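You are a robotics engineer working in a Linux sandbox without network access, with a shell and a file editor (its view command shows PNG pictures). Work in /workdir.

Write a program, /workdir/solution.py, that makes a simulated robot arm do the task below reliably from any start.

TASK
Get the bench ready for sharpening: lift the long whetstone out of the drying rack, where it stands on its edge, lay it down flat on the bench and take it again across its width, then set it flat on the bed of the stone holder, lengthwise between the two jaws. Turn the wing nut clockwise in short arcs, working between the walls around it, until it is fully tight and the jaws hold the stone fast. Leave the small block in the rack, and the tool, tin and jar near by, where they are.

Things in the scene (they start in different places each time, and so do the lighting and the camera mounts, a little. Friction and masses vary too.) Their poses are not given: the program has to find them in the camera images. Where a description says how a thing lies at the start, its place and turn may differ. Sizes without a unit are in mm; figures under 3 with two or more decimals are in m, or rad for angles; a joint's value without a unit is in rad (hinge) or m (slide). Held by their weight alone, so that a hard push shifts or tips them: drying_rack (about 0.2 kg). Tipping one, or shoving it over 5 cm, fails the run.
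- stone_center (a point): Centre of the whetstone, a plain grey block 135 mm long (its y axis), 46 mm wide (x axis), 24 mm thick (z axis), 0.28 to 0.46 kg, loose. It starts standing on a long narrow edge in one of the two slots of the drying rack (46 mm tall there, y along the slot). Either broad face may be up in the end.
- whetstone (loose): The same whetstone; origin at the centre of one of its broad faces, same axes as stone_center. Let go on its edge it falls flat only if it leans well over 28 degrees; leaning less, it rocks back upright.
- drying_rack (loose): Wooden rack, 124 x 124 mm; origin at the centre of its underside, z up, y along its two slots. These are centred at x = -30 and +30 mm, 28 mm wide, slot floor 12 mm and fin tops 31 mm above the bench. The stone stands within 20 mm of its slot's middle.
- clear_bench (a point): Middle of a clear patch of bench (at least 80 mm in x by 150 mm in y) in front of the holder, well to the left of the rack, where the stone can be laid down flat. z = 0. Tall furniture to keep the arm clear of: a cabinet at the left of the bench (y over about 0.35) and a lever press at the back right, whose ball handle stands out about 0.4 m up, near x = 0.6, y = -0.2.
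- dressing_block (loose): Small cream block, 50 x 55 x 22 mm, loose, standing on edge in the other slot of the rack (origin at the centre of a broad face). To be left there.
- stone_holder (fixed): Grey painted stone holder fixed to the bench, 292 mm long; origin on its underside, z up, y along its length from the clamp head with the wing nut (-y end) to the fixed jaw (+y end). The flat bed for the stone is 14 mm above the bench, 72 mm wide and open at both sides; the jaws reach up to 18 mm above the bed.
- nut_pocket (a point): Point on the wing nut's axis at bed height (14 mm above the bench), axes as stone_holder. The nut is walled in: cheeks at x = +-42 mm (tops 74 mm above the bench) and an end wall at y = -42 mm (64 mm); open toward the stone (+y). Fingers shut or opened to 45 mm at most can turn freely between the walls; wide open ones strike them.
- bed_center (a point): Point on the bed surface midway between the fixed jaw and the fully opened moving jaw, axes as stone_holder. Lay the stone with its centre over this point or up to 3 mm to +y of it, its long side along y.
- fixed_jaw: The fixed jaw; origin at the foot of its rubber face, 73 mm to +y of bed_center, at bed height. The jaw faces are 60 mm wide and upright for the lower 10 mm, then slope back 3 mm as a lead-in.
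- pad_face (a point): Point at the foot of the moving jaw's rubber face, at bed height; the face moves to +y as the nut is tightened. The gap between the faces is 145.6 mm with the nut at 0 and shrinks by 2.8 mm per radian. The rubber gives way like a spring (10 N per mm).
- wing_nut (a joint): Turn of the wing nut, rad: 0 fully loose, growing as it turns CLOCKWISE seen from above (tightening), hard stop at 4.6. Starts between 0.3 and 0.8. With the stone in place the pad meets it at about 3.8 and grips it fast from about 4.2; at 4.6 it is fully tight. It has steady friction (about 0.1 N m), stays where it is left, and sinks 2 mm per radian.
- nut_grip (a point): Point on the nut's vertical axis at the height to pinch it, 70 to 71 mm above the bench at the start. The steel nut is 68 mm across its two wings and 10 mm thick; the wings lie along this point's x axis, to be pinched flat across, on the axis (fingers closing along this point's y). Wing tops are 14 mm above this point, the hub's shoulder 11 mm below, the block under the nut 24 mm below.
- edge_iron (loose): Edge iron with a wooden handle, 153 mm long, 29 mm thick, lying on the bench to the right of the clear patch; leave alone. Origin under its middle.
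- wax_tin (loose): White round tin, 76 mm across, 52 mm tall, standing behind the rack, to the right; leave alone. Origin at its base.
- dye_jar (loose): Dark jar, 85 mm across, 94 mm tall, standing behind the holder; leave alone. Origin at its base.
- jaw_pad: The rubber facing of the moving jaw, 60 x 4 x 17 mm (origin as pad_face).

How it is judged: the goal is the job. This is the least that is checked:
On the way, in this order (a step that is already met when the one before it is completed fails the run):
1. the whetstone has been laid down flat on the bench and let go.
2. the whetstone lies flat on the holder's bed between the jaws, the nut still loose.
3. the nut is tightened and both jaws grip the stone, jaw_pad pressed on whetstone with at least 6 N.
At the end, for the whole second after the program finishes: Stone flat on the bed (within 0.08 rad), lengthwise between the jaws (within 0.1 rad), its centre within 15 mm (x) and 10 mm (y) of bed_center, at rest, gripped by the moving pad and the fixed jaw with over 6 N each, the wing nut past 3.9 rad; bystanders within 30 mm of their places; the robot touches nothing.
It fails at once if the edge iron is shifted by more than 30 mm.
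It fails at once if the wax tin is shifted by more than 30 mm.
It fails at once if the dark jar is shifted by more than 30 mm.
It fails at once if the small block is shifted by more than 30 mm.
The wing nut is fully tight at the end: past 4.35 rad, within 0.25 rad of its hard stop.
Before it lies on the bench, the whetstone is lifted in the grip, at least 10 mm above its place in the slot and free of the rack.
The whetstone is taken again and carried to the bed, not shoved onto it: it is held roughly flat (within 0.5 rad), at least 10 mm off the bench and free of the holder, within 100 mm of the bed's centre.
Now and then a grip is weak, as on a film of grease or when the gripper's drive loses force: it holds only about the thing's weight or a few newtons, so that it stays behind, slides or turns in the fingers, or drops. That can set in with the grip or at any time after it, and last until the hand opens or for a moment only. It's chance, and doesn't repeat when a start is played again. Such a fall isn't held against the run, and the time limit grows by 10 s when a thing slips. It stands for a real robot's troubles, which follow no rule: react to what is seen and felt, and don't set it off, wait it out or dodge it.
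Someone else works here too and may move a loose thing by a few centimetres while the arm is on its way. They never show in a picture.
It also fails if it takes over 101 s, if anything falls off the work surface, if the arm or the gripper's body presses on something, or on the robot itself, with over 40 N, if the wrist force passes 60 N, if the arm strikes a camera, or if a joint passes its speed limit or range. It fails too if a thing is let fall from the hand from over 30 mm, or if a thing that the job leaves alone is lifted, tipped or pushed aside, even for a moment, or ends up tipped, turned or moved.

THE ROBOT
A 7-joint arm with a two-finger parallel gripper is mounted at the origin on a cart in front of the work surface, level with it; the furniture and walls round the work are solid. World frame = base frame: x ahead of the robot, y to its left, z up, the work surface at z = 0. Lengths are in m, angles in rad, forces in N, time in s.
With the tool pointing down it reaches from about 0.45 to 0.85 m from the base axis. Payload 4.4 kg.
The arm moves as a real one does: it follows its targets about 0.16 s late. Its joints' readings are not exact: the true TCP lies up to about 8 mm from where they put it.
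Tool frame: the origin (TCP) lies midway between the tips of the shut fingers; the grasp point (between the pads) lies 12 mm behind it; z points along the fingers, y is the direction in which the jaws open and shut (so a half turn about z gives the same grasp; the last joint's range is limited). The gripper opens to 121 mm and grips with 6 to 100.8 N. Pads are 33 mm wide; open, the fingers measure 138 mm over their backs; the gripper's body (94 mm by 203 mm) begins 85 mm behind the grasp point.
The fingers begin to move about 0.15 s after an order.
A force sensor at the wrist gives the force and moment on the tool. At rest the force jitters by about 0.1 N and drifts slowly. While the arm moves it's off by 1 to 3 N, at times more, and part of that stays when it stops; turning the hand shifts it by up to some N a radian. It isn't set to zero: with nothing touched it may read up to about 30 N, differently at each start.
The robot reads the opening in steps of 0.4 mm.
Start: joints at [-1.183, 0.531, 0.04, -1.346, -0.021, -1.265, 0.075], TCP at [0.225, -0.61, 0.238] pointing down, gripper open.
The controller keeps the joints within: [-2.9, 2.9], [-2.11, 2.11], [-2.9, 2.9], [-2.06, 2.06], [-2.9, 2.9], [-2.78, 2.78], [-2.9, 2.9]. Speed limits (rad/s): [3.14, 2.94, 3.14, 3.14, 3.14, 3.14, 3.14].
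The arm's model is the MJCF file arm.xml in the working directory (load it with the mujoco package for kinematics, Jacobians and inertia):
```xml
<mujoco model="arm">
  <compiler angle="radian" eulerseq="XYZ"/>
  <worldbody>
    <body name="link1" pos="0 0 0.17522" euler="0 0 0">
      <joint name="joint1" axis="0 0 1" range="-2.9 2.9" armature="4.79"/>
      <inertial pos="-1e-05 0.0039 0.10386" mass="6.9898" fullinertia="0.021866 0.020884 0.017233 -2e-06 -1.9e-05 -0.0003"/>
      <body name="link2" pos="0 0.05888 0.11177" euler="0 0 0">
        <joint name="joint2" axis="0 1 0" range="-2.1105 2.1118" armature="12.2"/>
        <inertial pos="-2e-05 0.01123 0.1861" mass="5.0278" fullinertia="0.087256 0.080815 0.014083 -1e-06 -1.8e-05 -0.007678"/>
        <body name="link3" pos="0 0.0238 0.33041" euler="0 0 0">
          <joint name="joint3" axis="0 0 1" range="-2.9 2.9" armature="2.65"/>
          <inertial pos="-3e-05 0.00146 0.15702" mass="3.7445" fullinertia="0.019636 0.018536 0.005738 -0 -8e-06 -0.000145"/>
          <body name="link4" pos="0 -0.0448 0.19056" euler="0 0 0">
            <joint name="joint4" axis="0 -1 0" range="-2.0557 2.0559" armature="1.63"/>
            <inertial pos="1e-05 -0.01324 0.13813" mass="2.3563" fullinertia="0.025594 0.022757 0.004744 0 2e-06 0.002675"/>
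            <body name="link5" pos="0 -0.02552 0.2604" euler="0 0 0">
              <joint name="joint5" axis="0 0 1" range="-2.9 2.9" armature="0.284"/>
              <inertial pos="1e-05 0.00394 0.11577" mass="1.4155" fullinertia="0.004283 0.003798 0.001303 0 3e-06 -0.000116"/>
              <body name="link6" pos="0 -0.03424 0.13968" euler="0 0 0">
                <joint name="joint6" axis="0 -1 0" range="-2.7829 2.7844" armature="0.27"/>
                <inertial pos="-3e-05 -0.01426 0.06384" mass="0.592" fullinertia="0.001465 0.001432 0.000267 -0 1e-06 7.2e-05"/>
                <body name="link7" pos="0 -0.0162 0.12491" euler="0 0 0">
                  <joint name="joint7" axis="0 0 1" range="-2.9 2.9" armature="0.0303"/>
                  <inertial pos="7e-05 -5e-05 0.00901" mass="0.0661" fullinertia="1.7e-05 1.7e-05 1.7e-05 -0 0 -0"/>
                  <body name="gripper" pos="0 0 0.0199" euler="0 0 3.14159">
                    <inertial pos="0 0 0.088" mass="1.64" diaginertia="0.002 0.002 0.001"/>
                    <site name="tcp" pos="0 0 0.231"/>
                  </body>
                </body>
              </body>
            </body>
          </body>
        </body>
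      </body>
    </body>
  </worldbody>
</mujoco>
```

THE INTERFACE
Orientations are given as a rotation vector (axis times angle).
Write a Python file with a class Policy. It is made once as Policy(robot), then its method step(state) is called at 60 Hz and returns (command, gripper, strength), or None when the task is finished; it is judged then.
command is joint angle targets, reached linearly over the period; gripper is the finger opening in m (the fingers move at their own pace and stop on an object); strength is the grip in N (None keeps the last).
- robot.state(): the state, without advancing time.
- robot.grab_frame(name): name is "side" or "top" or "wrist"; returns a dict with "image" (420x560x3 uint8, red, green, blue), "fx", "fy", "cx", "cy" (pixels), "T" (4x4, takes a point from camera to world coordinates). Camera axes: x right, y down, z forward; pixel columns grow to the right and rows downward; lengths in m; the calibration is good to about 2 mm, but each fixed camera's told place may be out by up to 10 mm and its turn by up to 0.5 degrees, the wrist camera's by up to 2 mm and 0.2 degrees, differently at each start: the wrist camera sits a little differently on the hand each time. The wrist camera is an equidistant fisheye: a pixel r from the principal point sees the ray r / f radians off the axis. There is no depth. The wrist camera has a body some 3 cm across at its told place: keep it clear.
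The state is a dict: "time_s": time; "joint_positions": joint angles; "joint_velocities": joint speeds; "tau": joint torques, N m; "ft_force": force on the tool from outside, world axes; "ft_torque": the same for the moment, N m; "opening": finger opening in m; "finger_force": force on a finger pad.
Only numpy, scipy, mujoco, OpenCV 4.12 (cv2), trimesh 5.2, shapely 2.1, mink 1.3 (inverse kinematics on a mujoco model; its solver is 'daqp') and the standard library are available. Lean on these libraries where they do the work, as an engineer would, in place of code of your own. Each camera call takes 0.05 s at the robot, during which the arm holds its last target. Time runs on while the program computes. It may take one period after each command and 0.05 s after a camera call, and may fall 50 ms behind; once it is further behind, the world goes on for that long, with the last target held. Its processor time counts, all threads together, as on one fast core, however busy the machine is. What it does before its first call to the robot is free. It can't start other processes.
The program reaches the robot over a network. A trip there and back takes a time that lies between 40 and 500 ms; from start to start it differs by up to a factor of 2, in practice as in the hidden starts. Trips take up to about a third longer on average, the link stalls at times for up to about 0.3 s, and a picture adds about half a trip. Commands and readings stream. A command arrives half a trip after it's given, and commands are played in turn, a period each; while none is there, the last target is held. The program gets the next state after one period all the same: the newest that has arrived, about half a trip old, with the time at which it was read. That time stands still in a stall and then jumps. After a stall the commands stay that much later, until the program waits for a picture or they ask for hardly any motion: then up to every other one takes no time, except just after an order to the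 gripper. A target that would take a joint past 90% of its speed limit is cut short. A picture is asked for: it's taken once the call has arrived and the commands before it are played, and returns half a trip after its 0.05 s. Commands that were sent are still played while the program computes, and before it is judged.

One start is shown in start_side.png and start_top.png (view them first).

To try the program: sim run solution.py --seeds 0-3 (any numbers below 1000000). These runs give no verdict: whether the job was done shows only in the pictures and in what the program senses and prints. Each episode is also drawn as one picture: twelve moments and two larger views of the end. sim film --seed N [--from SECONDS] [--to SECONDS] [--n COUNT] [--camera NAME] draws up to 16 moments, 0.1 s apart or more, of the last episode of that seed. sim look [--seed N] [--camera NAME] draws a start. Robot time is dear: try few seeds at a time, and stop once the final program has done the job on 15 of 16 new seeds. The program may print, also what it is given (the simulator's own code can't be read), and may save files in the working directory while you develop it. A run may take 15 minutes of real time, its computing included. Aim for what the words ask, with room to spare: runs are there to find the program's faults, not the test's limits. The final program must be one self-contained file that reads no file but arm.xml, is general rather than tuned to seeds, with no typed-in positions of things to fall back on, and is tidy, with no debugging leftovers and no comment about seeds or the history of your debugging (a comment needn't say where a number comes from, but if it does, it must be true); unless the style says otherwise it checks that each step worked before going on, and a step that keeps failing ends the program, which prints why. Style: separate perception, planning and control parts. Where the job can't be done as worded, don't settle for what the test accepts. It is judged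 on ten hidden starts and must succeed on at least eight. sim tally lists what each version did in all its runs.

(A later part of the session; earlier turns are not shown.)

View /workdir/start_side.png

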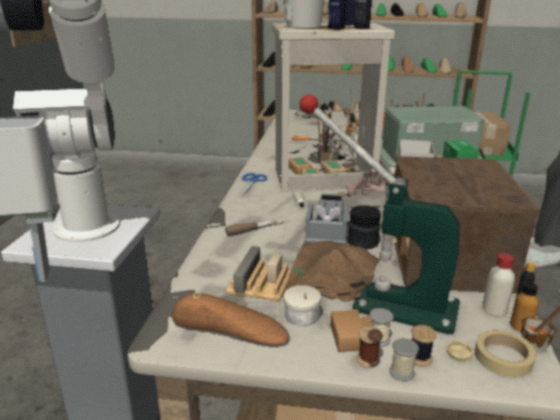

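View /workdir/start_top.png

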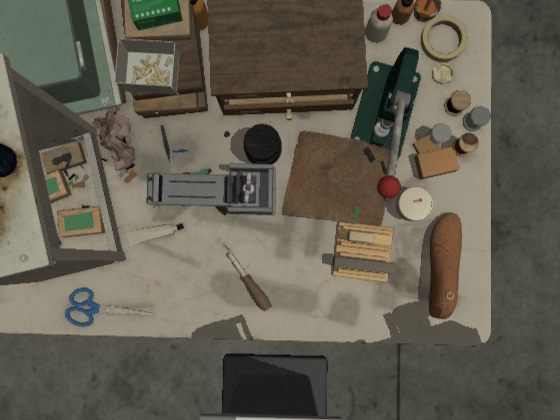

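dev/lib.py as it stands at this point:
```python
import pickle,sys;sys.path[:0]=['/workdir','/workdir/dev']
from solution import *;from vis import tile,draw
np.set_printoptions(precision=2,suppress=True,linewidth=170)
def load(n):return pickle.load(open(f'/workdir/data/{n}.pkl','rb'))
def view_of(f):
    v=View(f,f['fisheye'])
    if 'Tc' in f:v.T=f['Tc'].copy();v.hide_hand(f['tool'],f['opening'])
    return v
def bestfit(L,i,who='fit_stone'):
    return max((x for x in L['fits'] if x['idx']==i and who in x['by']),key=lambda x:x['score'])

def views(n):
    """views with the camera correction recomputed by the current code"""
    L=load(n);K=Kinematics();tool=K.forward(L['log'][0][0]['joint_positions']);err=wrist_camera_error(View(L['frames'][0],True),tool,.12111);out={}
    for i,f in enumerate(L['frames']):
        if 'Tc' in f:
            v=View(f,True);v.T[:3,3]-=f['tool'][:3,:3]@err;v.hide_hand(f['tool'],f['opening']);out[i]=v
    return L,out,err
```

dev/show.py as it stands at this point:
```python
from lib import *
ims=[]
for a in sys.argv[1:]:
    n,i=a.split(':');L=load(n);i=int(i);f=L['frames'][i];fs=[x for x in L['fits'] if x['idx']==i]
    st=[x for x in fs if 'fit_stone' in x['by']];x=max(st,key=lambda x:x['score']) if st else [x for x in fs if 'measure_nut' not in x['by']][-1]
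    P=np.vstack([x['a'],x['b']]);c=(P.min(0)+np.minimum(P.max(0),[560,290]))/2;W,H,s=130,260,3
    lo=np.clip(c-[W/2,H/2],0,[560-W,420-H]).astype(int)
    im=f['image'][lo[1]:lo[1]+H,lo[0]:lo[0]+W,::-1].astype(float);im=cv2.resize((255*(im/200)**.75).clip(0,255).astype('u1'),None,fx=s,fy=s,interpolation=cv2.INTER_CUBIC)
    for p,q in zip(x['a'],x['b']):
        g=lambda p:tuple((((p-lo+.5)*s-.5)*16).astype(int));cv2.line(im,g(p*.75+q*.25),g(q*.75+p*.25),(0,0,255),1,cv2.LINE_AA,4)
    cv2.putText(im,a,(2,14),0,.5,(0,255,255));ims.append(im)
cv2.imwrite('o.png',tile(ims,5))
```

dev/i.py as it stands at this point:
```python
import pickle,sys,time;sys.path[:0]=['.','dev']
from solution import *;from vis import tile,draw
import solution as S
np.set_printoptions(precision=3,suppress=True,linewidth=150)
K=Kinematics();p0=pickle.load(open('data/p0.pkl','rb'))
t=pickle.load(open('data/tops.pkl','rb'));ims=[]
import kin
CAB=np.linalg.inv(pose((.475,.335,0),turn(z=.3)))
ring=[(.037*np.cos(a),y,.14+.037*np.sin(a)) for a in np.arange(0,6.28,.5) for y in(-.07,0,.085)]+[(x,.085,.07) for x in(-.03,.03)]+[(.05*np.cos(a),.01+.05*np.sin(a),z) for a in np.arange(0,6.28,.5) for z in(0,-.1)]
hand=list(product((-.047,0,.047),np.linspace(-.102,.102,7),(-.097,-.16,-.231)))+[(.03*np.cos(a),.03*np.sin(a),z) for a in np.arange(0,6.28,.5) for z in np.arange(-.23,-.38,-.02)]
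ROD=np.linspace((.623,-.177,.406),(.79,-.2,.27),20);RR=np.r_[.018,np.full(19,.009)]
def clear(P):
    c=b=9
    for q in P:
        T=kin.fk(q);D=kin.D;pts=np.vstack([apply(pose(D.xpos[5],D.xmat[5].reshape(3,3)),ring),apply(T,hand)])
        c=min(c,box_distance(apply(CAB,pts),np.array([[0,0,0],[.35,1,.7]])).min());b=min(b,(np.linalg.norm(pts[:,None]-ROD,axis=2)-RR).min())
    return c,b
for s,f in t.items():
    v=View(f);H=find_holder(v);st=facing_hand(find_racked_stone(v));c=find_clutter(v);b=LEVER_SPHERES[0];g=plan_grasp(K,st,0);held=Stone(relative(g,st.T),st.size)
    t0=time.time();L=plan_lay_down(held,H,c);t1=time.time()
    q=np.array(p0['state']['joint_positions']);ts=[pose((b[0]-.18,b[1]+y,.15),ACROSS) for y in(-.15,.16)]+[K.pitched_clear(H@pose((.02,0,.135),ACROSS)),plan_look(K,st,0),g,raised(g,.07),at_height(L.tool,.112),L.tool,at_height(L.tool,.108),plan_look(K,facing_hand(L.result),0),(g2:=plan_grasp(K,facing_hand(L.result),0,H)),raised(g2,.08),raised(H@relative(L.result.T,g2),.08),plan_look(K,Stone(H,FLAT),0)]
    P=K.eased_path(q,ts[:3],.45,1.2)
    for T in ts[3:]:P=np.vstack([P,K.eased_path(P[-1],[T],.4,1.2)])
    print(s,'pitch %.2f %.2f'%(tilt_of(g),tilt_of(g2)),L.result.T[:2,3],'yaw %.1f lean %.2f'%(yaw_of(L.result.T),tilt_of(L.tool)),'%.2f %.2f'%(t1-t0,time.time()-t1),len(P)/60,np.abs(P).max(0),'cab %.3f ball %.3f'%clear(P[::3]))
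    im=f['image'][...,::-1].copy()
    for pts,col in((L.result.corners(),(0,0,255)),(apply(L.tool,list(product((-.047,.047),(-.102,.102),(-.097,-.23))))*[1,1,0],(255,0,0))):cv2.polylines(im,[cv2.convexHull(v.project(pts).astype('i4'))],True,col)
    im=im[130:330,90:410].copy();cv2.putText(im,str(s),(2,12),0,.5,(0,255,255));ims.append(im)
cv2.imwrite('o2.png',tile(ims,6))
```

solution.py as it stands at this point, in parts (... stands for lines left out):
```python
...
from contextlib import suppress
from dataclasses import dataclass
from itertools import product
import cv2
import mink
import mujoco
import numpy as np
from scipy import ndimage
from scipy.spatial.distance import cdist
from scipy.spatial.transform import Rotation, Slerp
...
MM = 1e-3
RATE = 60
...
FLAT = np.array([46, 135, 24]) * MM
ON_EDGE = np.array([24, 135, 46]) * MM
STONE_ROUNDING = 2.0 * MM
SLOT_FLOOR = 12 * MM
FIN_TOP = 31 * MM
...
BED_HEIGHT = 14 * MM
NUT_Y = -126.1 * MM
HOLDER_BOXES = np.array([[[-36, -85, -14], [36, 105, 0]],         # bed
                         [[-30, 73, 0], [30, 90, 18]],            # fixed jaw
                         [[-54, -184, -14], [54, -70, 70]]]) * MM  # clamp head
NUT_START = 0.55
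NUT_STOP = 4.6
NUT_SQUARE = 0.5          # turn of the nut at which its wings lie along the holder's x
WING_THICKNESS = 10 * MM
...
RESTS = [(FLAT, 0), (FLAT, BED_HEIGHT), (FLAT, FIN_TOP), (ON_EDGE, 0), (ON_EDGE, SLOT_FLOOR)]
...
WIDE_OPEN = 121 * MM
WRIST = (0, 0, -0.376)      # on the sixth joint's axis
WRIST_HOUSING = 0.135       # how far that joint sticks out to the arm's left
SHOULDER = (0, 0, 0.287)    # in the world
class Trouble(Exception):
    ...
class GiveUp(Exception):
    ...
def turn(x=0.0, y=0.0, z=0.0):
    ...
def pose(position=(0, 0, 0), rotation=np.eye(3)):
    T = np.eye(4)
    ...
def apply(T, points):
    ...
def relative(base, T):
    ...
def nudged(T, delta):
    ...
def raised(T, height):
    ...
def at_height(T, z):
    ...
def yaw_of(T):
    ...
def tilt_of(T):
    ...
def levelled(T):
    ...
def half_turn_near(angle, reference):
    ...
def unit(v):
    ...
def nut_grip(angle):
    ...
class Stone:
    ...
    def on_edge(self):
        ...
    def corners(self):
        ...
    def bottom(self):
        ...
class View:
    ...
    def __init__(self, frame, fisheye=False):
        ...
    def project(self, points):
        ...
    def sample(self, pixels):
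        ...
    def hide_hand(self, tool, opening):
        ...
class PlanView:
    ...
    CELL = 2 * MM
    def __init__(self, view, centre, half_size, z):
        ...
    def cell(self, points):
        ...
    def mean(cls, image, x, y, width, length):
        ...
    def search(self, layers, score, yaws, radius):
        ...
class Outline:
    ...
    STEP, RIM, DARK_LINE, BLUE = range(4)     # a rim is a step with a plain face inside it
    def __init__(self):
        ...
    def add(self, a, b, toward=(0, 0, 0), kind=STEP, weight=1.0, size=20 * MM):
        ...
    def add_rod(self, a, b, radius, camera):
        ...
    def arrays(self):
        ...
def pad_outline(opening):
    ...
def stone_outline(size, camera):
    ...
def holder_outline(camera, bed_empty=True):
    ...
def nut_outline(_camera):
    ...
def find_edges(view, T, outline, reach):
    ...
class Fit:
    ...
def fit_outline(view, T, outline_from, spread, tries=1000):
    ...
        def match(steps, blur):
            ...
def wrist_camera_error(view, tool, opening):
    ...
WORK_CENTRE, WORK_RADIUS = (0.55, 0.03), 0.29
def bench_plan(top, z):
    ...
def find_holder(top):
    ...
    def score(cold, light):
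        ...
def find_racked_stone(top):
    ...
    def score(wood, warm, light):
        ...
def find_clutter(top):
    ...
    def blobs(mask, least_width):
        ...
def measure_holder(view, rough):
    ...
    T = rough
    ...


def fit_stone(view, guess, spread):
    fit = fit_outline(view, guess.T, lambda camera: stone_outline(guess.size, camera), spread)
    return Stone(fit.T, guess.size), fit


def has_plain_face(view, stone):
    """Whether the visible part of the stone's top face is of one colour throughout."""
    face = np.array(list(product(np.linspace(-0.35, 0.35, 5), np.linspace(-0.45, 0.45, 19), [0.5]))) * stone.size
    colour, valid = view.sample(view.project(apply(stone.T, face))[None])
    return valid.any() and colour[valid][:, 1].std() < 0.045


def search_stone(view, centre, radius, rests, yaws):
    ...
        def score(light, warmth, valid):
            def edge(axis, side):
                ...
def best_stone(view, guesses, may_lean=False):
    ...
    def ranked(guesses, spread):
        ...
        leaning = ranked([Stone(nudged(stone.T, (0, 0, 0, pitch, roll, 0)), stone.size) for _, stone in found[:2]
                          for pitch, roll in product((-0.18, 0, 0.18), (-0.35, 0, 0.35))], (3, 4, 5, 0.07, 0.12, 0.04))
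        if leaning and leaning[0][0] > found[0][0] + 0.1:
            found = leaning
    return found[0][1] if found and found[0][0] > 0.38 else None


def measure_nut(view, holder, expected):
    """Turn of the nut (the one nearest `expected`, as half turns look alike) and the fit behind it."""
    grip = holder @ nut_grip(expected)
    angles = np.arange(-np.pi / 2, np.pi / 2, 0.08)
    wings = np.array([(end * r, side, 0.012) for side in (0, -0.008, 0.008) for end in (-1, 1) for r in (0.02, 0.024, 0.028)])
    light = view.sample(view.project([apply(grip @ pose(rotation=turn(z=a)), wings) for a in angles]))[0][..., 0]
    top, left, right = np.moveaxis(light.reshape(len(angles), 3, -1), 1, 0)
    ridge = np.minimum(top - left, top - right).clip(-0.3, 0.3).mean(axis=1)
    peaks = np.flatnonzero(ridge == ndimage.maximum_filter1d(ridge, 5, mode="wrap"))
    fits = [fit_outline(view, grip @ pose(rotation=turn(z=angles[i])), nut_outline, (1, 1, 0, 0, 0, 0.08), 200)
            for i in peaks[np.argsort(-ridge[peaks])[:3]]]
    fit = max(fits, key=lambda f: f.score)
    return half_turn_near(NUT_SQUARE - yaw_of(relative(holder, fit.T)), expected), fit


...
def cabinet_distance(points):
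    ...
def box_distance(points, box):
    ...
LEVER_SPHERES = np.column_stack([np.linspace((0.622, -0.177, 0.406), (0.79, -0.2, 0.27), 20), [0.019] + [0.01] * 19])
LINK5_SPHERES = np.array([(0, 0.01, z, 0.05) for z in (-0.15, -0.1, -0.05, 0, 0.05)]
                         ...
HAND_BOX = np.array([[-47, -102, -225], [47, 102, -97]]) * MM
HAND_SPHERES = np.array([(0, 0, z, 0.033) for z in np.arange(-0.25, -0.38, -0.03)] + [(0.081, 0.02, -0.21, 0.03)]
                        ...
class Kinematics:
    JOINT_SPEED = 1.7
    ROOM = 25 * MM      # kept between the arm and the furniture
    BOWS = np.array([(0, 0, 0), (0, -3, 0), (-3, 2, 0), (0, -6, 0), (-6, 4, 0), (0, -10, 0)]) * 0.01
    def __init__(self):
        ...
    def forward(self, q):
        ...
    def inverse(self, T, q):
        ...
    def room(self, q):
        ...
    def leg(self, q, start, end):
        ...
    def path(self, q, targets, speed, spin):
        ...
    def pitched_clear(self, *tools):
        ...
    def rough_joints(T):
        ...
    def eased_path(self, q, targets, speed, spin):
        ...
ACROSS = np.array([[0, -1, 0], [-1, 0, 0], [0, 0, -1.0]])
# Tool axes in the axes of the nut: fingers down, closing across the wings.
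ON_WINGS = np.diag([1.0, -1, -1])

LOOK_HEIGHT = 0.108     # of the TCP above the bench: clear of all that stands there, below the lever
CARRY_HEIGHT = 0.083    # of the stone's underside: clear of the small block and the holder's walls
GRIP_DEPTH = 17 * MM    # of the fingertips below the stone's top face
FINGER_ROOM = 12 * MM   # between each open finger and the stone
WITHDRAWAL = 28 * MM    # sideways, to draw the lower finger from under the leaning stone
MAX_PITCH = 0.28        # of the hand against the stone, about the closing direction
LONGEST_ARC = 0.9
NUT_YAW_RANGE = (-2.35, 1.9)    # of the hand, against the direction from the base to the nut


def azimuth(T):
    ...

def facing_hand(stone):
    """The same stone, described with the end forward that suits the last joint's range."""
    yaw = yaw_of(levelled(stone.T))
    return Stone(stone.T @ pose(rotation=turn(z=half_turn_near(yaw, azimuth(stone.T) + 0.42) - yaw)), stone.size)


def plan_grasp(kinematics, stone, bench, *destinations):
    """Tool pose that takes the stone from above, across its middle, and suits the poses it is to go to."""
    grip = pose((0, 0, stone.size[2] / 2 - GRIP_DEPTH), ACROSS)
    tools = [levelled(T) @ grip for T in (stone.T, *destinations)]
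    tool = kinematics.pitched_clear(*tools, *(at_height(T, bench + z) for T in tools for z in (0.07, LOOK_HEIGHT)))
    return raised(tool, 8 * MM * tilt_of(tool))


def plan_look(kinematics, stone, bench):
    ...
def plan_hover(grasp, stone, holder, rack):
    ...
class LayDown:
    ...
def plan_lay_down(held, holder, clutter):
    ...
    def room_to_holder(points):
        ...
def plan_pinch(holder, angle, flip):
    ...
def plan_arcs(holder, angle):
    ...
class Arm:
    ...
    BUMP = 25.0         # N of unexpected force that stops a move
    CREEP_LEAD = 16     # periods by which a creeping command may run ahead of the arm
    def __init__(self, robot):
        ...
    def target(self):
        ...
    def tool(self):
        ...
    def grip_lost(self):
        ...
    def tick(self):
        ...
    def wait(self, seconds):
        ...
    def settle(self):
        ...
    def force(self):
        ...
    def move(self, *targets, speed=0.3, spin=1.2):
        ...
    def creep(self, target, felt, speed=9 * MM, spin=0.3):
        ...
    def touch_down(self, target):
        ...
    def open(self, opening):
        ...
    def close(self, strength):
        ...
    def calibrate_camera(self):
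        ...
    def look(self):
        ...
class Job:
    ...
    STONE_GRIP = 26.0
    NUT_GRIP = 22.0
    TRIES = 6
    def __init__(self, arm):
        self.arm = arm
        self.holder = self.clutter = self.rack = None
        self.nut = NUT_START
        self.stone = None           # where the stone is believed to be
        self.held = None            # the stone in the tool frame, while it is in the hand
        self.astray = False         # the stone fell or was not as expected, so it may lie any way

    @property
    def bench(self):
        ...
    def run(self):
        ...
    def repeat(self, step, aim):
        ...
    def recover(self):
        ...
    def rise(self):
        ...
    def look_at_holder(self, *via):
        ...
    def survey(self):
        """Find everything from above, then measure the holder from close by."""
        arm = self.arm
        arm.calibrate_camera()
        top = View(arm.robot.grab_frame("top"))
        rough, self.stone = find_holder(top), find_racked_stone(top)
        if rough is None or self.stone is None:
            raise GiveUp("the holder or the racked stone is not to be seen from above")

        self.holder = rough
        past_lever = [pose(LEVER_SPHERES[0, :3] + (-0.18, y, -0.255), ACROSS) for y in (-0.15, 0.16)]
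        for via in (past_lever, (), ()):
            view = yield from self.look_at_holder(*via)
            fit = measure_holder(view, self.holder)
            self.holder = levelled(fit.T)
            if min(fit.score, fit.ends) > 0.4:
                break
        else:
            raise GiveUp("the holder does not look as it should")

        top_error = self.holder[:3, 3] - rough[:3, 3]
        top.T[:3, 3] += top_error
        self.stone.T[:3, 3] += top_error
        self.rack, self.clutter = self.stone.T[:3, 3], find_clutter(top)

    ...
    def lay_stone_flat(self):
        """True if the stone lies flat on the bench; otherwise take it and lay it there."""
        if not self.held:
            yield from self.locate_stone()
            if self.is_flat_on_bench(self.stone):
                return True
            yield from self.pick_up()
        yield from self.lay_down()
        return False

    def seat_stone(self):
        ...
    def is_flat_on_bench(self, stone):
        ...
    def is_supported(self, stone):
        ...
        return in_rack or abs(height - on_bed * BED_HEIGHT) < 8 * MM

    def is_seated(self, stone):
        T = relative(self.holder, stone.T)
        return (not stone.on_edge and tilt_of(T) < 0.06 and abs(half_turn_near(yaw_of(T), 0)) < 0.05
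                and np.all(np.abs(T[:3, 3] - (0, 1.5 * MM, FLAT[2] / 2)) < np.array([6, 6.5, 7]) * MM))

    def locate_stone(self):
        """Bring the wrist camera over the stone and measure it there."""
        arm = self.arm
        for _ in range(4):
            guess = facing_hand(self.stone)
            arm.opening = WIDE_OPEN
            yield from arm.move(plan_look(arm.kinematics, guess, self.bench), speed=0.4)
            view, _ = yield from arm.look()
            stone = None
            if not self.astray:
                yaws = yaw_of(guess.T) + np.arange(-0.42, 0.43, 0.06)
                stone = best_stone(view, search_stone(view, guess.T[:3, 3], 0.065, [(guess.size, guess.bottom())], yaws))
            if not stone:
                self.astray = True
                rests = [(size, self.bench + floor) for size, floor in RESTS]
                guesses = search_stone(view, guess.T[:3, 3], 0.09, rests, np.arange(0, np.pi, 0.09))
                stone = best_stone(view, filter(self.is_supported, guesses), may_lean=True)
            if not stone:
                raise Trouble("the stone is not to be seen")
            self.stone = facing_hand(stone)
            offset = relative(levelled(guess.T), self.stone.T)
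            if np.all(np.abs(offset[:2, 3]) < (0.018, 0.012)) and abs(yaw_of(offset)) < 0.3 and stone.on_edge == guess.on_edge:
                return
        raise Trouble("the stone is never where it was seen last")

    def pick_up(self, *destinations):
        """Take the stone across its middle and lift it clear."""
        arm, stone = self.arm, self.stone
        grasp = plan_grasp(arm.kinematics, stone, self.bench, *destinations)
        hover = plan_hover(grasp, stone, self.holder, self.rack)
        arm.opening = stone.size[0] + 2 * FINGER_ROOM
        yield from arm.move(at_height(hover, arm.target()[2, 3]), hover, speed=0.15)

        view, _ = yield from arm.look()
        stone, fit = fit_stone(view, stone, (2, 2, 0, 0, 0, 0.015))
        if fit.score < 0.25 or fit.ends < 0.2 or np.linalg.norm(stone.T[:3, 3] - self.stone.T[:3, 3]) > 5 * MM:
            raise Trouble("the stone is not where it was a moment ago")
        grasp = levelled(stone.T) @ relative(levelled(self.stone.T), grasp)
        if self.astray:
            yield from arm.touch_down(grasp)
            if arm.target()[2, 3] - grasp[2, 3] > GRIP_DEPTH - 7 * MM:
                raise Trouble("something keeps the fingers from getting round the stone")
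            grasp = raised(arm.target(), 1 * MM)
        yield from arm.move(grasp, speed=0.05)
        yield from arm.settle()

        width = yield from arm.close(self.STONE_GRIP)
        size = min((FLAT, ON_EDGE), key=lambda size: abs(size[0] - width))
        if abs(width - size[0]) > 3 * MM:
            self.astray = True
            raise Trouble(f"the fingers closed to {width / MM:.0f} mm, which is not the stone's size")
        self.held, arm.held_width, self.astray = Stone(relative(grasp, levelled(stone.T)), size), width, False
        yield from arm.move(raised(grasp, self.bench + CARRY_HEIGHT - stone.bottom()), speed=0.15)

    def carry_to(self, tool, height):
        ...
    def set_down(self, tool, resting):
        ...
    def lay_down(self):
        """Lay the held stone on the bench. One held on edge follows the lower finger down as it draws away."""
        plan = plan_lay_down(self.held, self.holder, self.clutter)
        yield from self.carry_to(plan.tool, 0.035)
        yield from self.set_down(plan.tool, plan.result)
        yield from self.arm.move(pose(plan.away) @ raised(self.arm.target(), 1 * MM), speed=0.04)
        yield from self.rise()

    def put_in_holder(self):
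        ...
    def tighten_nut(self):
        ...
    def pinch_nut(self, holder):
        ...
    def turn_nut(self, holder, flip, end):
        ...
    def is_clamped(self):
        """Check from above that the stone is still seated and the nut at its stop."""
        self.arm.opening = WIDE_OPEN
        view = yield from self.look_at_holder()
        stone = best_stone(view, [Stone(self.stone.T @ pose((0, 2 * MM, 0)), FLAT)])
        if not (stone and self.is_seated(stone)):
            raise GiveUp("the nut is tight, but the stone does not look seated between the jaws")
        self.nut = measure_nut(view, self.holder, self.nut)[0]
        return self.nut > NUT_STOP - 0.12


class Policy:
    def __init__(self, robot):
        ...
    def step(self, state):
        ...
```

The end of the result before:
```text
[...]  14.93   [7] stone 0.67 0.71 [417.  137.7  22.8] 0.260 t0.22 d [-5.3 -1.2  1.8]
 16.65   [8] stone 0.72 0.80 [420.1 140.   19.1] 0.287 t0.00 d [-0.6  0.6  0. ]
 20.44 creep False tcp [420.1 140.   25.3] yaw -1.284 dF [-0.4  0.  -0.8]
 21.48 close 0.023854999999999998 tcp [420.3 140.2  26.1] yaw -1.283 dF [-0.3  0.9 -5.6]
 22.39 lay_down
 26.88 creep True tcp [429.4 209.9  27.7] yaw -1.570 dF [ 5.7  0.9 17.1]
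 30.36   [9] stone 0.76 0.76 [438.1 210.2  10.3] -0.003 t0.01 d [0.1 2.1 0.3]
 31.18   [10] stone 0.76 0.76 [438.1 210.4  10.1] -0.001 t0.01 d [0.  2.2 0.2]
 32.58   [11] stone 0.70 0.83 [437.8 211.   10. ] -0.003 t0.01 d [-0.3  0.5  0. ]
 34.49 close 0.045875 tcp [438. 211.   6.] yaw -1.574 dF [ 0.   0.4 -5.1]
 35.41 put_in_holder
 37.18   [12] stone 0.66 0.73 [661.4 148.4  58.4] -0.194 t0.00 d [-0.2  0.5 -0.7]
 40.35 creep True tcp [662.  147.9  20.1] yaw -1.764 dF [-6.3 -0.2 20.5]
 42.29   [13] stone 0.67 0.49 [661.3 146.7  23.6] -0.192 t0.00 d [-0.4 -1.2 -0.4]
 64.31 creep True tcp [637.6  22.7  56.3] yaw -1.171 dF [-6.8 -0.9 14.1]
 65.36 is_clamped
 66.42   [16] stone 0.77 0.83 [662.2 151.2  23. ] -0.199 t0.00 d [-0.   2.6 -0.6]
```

```bash
cd /workdir; sed -i 's/W,H,s=130,260,3/W,H,s=170,240,2/' dev/show.py; python dev/show.py s16_0:8 s16_0:9 s16_0:10 s16_0:11 s16_0:14 s13_0:6 s13_0:7 s13_0:8 s15_0:5 s15_0:6 s17_0:6 s17_0:7 s17_0:8 s13_0:13 s13_0:14
```

View /workdir/o.png

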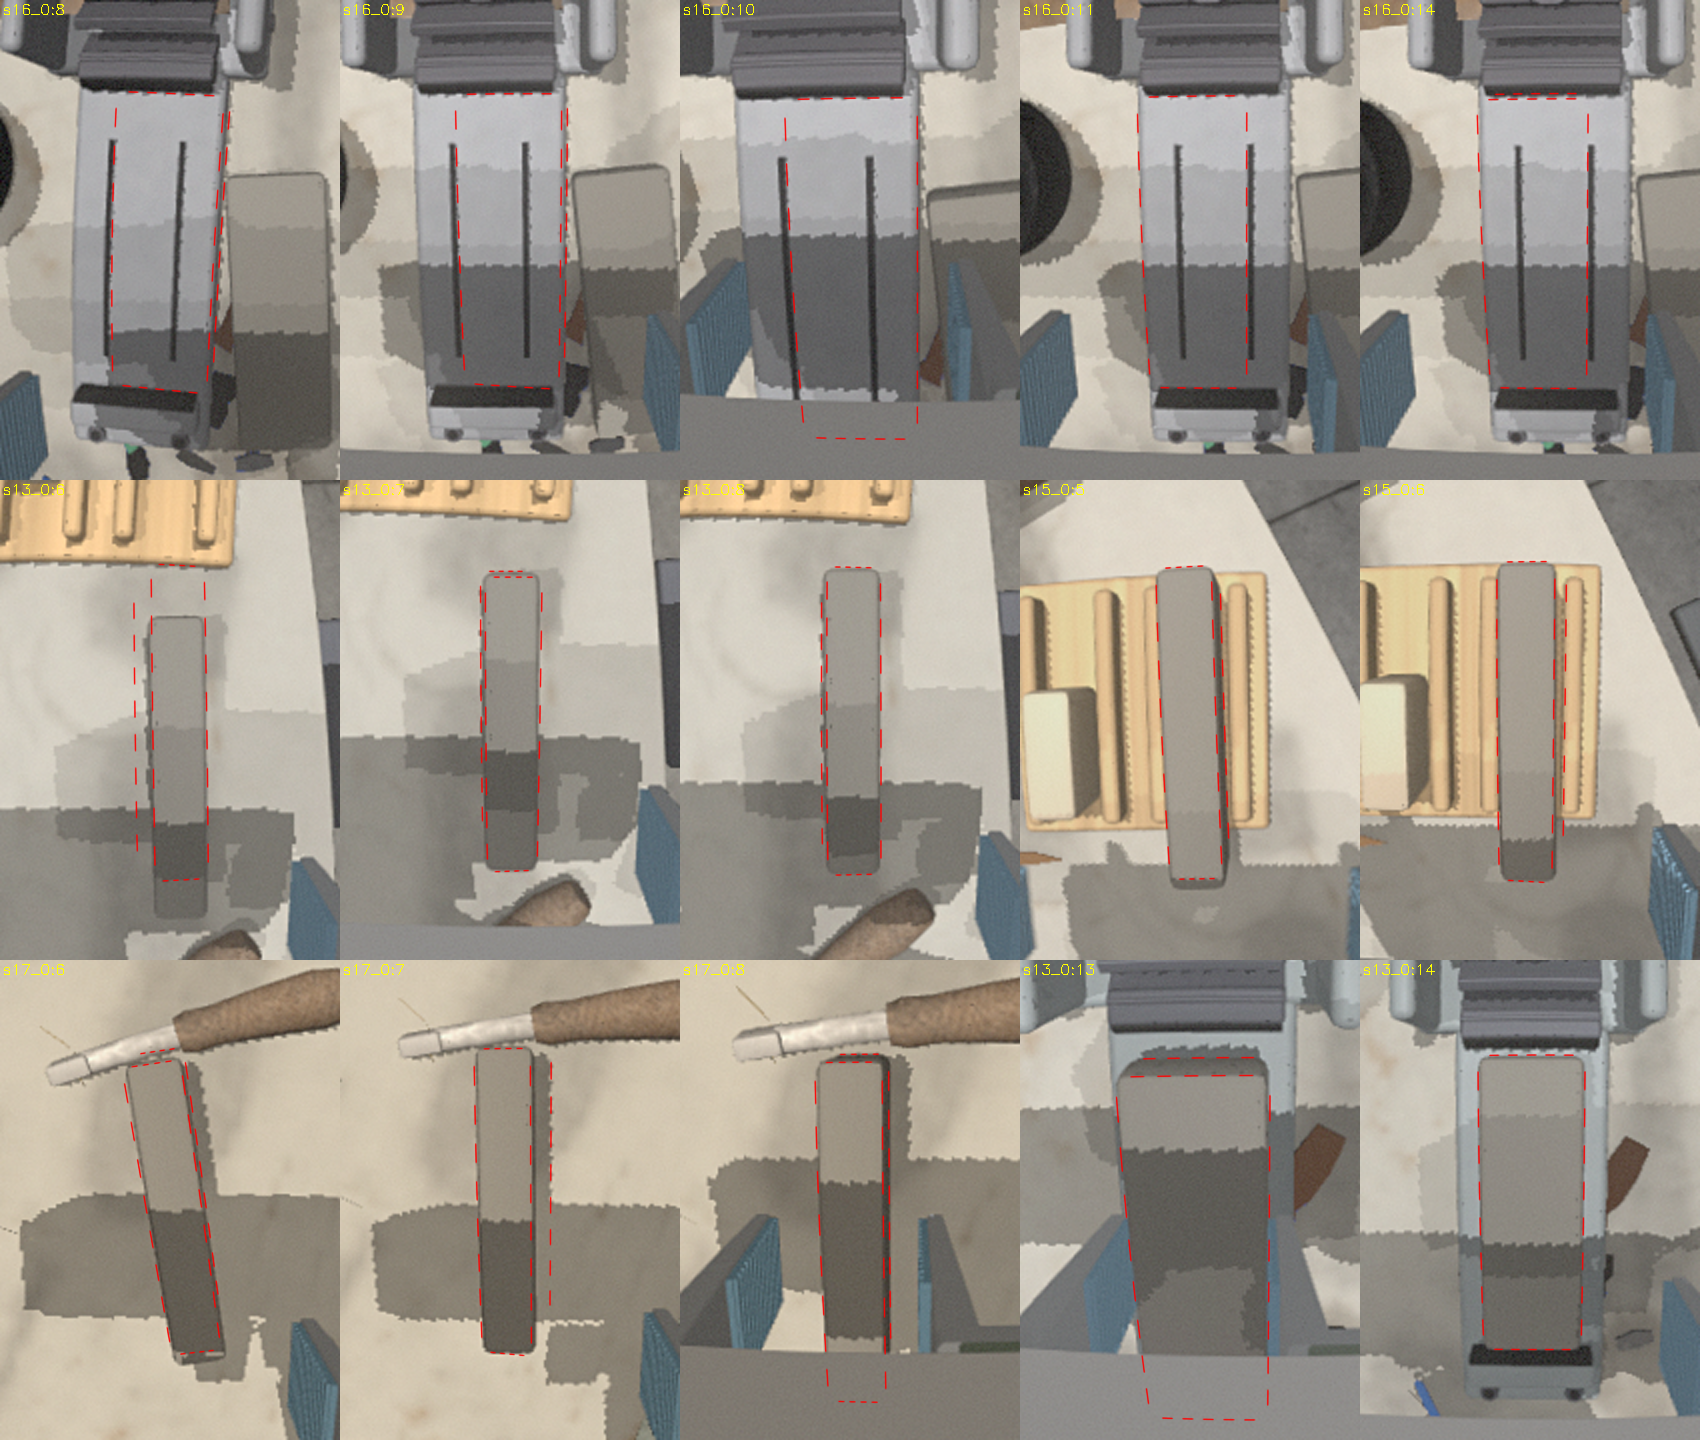

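```bash
cd /workdir; cat > dev/p.py <<'E'
from lib import *
import glob
def col(v,T,size):
    face=np.array(list(product(np.linspace(-.35,.35,5),np.linspace(-.45,.45,19),[.5])))*size
    c,ok=v.sample(v.project(apply(T,face))[None]);return c[ok].mean(0)[1:],c[ok].std(0)[1]
for n in ['s1_1','s14_0','s20_0','s3_1']+[f's{i}_0' for i in (2,4,5,6,7,8,9,10,11,12,13,15,17)]:
    L=load(n);C=[];sd=[]
    for i,f in enumerate(L['frames']):
        if i<18 and any(x['idx']==i and 'best_stone' in x['by'] for x in L['fits']):
            T=bestfit(L,i)['T'];c,s=col(view_of(f),T,ON_EDGE if T[2,3]>.028 and T[1,3]<0 else FLAT*[.5,1,1]);C.append(c);sd.append(s)
    v=view_of(L['frames'][2]);H=[x for x in L['fits'] if x['idx']==2 and 'measure_nut' not in x['by']][-1]['T'];C=np.array(C)
    print(n,'first',C[0]*100,'dev',(C-C[0]).min(0)*100,(C-C[0]).max(0)*100,'sd %.1f'%(max(sd)*100),'holder',(col(v,H,FLAT*[1,1,0])[0]-C[0])*100,'bench',(col(v,H@pose((-.11,-.02,-.014)),FLAT*[1,.5,0])[0]-C[0])*100)
E
python dev/p.py
```

```text
s1_1 first [21.7   2.01] dev [-2.28 -0.06] [0.   0.06] sd 1.3 holder [-18.63  -2.89] bench [-1.06  0.47]
s14_0 first [18.31  1.6 ] dev [-3.46 -0.13] [0. 0.] sd 1.1 holder [-16.52   0.11] bench [-2.45  0.32]
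s20_0 first [14.49  2.15] dev [-1.2  -0.03] [0.   0.06] sd 0.7 holder [-17.11  -2.79] bench [1.3  0.36]
s3_1 first [12.75  2.31] dev [-0.22 -0.2 ] [0.32 0.01] sd 1.4 holder [-12.86  -1.46] bench [3.25 0.18]
s2_0 first [13.54  1.76] dev [-0.49 -0.12] [0.46 0.17] sd 1.1 holder [-16.44   0.63] bench [2.26 0.32]
s4_0 first [15.09  1.84] dev [-2.33 -0.25] [0. 0.] sd 0.9 holder [-17.76  -1.39] bench [-1.32  0.23]
s5_0 first [18.24  2.65] dev [-0.48 -0.04] [0.   0.07] sd 0.9 holder [-16.13  -4.33] bench [0.41 0.36]
s6_0 first [11.42  2.37] dev [-0.17 -0.01] [0.03 0.05] sd 0.9 holder [-17.3   -1.62] bench [-0.1   0.33]
s7_0 first [13.04  1.53] dev [-0.27 -0.13] [0.16 0.  ] sd 1.3 holder [-14.9  -0.9] bench [-0.09  0.34]
s8_0 first [22.58  1.78] dev [-0.28  0.  ] [0.18 0.12] sd 0.9 holder [-15.25  -2.41] bench [0.98 0.49]
s9_0 first [15.84  1.86] dev [-3.22 -0.12] [0.  0.1] sd 1.0 holder [-18.34  -2.5 ] bench [-2.85 -0.29]
s10_0 first [18.93  2.94] dev [-0.39 -0.05] [0.   0.08] sd 1.0 holder [-16.1   -0.83] bench [2.15 0.42]
s11_0 first [13.84  0.71] dev [ 0.   -0.08] [0.23 0.05] sd 0.6 holder [-18.85   0.8 ] bench [-0.59 -0.02]
s12_0 first [9.98 1.72] dev [-0.26 -0.18] [0. 0.] sd 0.7 holder [-14.08  -3.43] bench [-0.    0.24]
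s13_0 first [12.88  1.88] dev [-2.32 -0.07] [0.3  0.11] sd 1.0 holder [-16.52   0.08] bench [-0.39  0.28]
s15_0 first [15.28  1.94] dev [-2.32 -0.28] [0.27 0.06] sd 0.8 holder [-19.58   1.11] bench [-0.86  0.18]
s17_0 first [21.92  3.15] dev [-0.65 -0.15] [0.   0.05] sd 1.1 holder [-18.15   1.36] bench [0.71 0.34]
```

```bash
cd /workdir; python - <<'E'
s=open('solution.py').read()
a=s.index("def has_plain_face");b=s.index("def measure_nut")
s=s[:a]+'''def face_warmth(view, stone):
    """Warmth at points spread over the visible part of the stone's top face."""
    face = np.array(list(product(np.linspace(-0.35, 0.35, 5), np.linspace(-0.45, 0.45, 19), [0.5]))) * stone.size
    colour, valid = view.sample(view.project(apply(stone.T, face))[None])
    return colour[valid][:, 1]


def search_stone(view, centre, radius, rests, yaws, tint):
    """Rough stone poses within `radius` of `centre`.

    `rests` lists the (size, height of underside) to try; `tint` is the stone's warmth, if known.
    """
    guesses, mean = [], PlanView.mean
    for size, floor in rests:
        plan = PlanView(view, centre, radius + 0.08, floor + size[2])
        width, length = size[:2] / MM

        def score(light, warmth, valid):
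            def edge(axis, side):
                rise, change = ((np.roll(c, -side, axis) - np.roll(c, side, axis)) for c in (light, warmth))
                contrast = (np.maximum(rise, -0.4 * rise) + 2 * np.abs(change)) * (valid > 0.99)
                return contrast / (contrast + 0.15)
            across = {side: edge(0, side) for side in (-1, 1)}
            sides = [mean(across[side], side * width / 2, 0, 3, length - 8) for side in (-1, 1)]
            ends = [mean(edge(1, side), 0, side * length / 2, width - 6, 3) for side in (-1, 1)]
            unlike = across[1] if tint is None else across[1] + ((np.abs(warmth - tint) - 0.04) / 0.06).clip(0, 1) * valid
            return sum(sides) + np.minimum(*sides) + 0.5 * sum(ends) - 2 * mean(unlike, 0, 0, width - 12, length - 12)

        layers = cv2.merge([*cv2.split(plan.image)[:2], cv2.erode(plan.valid.astype(np.float32), np.ones((5, 5)))])
        guesses += [Stone(pose((x, y, floor + size[2] / 2), turn(z=yaw)), size)
                    for _, x, y, yaw in plan.search(layers, score, yaws, radius)[:3]]
    return guesses


def best_stone(view, guesses, tint, may_lean=False):
    """The guess that fits the picture best once refined, or None if none is convincing."""
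    spread = (3, 5, 3, 0.05, 0.02, 0.04) if may_lean else (3, 4, 2.5, 0.01, 0.01, 0.04)
    best, best_score = None, 0.38
    for guess in guesses:
        stone, fit = fit_stone(view, guess, spread)
        score, warmth = 0.7 * fit.score + 0.3 * fit.ends, face_warmth(view, stone)
        if score > best_score and fit.seen > 0.5 and warmth.std() < 0.04 and (tint is None or abs(warmth.mean() - tint) < 0.06):
            best, best_score = stone, score
    return best


'''+s[b:]
a=s.index("    def locate_stone");b=s.index("    def pick_up")
s=s[:a]+'''    def find_stone(self, view, guess):
        """The stone in a wrist picture: lying about as guessed, or else in any way it can."""
        centre = guess.T[:3, 3]
        if not self.astray:
            yaws = yaw_of(guess.T) + np.arange(-0.42, 0.43, 0.06)
            stone = best_stone(view, search_stone(view, centre, 0.065, [(guess.size, guess.bottom())], yaws, self.tint), self.tint)
            if stone:
                return stone
        self.astray = True
        rests = [(size, self.bench + floor) for size, floor in RESTS]
        guesses = search_stone(view, centre, 0.11, rests, np.arange(0, np.pi, 0.09), self.tint)
        return best_stone(view, filter(self.is_supported, guesses), self.tint, may_lean=True)

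    def locate_stone(self):
        """Bring the wrist camera over the stone and measure it there."""
        arm = self.arm
        for _ in range(5):
            guess = facing_hand(self.stone)
            arm.opening = WIDE_OPEN
            yield from arm.move(plan_look(arm.kinematics, guess, self.bench), speed=0.4)
            view, _ = yield from arm.look()
            stone = self.find_stone(view, guess)
            if not stone:
                way_back = (self.taken_from - guess.T[:3, 3]) * (1, 1, 0)
                self.stone = Stone(pose(unit(way_back) * min(0.08, np.linalg.norm(way_back))) @ guess.T, guess.size)
                continue
            self.stone = facing_hand(stone)
            offset = relative(levelled(guess.T), self.stone.T)
            if np.all(np.abs(offset[:2, 3]) < (0.018, 0.012)) and abs(yaw_of(offset)) < 0.3 and stone.on_edge == guess.on_edge:
                self.tint = face_warmth(view, stone).mean()
                return
        raise Trouble("the stone is not to be found")

'''+s[b:]
s=s.replace("best_stone(view, [Stone(self.stone.T @ pose((0, 2 * MM, 0)), FLAT)])","best_stone(view, [Stone(self.stone.T @ pose((0, 2 * MM, 0)), FLAT)], self.tint)")
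s=s.replace('''        self.holder = self.clutter = self.rack = None
        self.nut = NUT_START
        self.stone = None           # where the stone is believed to be
''','''        self.holder = self.clutter = self.rack = None
        self.nut = NUT_START
        self.stone = None           # where the stone is believed to be
        self.tint = None            # its warmth in the wrist camera
        self.taken_from = None      # where it lay before it was last picked up
        self.laid_down = False      # it was laid on the bench and has not been taken since
        self.times_blocked = 0      # tries in a row at which the fingers could not get round it
''')
s=s.replace("self.rack, self.clutter = self.stone.T[:3, 3], find_clutter(top)","self.rack = self.taken_from = self.stone.T[:3, 3]\n        self.clutter = find_clutter(top)")
s=s.replace('''"""True if the stone lies flat on the bench; otherwise''','''"""True if the stone has been laid flat on the bench; otherwise''').replace("            if self.is_flat_on_bench(self.stone):","            if self.laid_down and self.is_flat_on_bench(self.stone):")
s=s.replace('''        yield from self.arm.move(pose(plan.away)''','''        self.laid_down = True
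        yield from self.arm.move(pose(plan.away)''')
s=s.replace('''        grasp = plan_grasp(arm.kinematics, stone, self.bench, *destinations)
''','''        grasp = plan_grasp(arm.kinematics, stone, self.bench, GRIP_PLACES[self.times_blocked % 3], *destinations)
''')
s=s.replace('''                raise Trouble("something keeps''','''                self.times_blocked += 1
                raise Trouble("something keeps''')
s=s.replace('''        self.held, arm.held_width, self.astray = Stone(relative(grasp, levelled(stone.T)), size), width, False
''','''        self.held, arm.held_width = Stone(relative(grasp, levelled(stone.T)), size), width
        self.taken_from, self.astray, self.laid_down, self.times_blocked = stone.T[:3, 3], False, False, 0
''')
s=s.replace('''def plan_grasp(kinematics, stone, bench, *destinations):
    """Tool pose that takes the stone from above, across its middle, and suits the poses it is to go to."""
    grip = pose((0, 0, stone''','''def plan_grasp(kinematics, stone, bench, along, *destinations):
    """Tool pose that takes the stone from above, `along` from its middle, and suits the poses it is to go to."""
    grip = pose((0, along, stone''')
s=s.replace("FINGER_ROOM = 12","GRIP_PLACES = (0, 25 * MM, -25 * MM)    # along the stone: its middle, or beside that if the fingers are blocked\nFINGER_ROOM = 12")
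s=s.replace("Take the stone across its middle and lift it clear.","Take the stone from above and lift it clear. One that has gone astray is felt for.")
open('solution.py','w').write(s)
E
sed -i 's/plan_grasp(K,st,0)/plan_grasp(K,st,0,0)/; s/,0,H))/,0,0,H))/' dev/i.py
cat > dev/q.py <<'E'
from lib import *
import time,glob
def job(L):
    J=Job(None);J.holder=levelled([x for x in L['fits'] if x['idx']==2 and 'measure_nut' not in x['by']][-1]['T']);T=bestfit(L,3)['T'];J.rack=T[:3,3];J.tint=face_warmth(view_of(L['frames'][3]),Stone(T,ON_EDGE)).mean();J.astray=True;return J
if __name__=='__main__':
  ims=[]
  for a in sys.argv[1:]:
    n,i=a.split(':');L=load(n);i=int(i);J=job(L);f=L['frames'][i];v=view_of(f);c=apply(f['tool'],(.022,.015,0));t=time.time()
    s=J.find_stone(v,Stone(pose(c),FLAT));print(a,s and (bool(s.on_edge),s.T[:3,3]*1e3,round(float(tilt_of(s.T)),2)),round(time.time()-t,2))
    if s:ims.append(draw(f,v,[(s.T,lambda c:stone_outline(s.size,c),(0,0,255))],s=2,size=(170,240)))
  cv2.imwrite('o.png',tile(ims,5))
E
python dev/q.py s16_0:8 s16_0:9 s16_0:11 s16_0:14 s13_0:6 s13_0:7 s13_0:8 s15_0:5 s15_0:6 s17_0:6 s17_0:7 s7_0:5 s4_0:5 s10_0:5 s11_0:8
```

View /workdir/o.png

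```text
s16_0:8 (False, array([599.75, 142.33,   6.79]), 0.02) 0.61
s16_0:9 (True, array([606.93,  97.72,  35.7 ]), 0.03) 0.62
s16_0:11 (False, array([594.7 ,  96.2 ,   9.54]), 0.01) 0.61
s16_0:14 None 0.59
s13_0:6 (True, array([395.1 , -99.23,  25.2 ]), 0.01) 0.72
s13_0:7 (True, array([395.88, -78.74,  20.9 ]), 0.01) 0.68
s13_0:8 (True, array([395.92, -78.49,  20.2 ]), 0.01) 0.6
s15_0:5 (True, array([ 397.15, -199.93,   22.46]), 0.02) 0.72
s15_0:6 (True, array([ 396.94, -198.25,   32.77]), 0.01) 0.7
s17_0:6 (True, array([420.77, 140.1 ,  18.8 ]), 0.01) 0.55
s17_0:7 (True, array([420.89, 139.68,  18.86]), 0.0) 0.57
s7_0:5 (False, array([407.03, 158.8 ,  11.83]), 0.01) 0.57
s4_0:5 (False, array([428.31, 179.67,  11.42]), 0.04) 0.55
s10_0:5 (True, array([ 387.08, -212.52,   33.38]), 0.03) 0.73
s11_0:8 (False, array([417.55, 209.83,   9.12]), 0.01) 0.62
```

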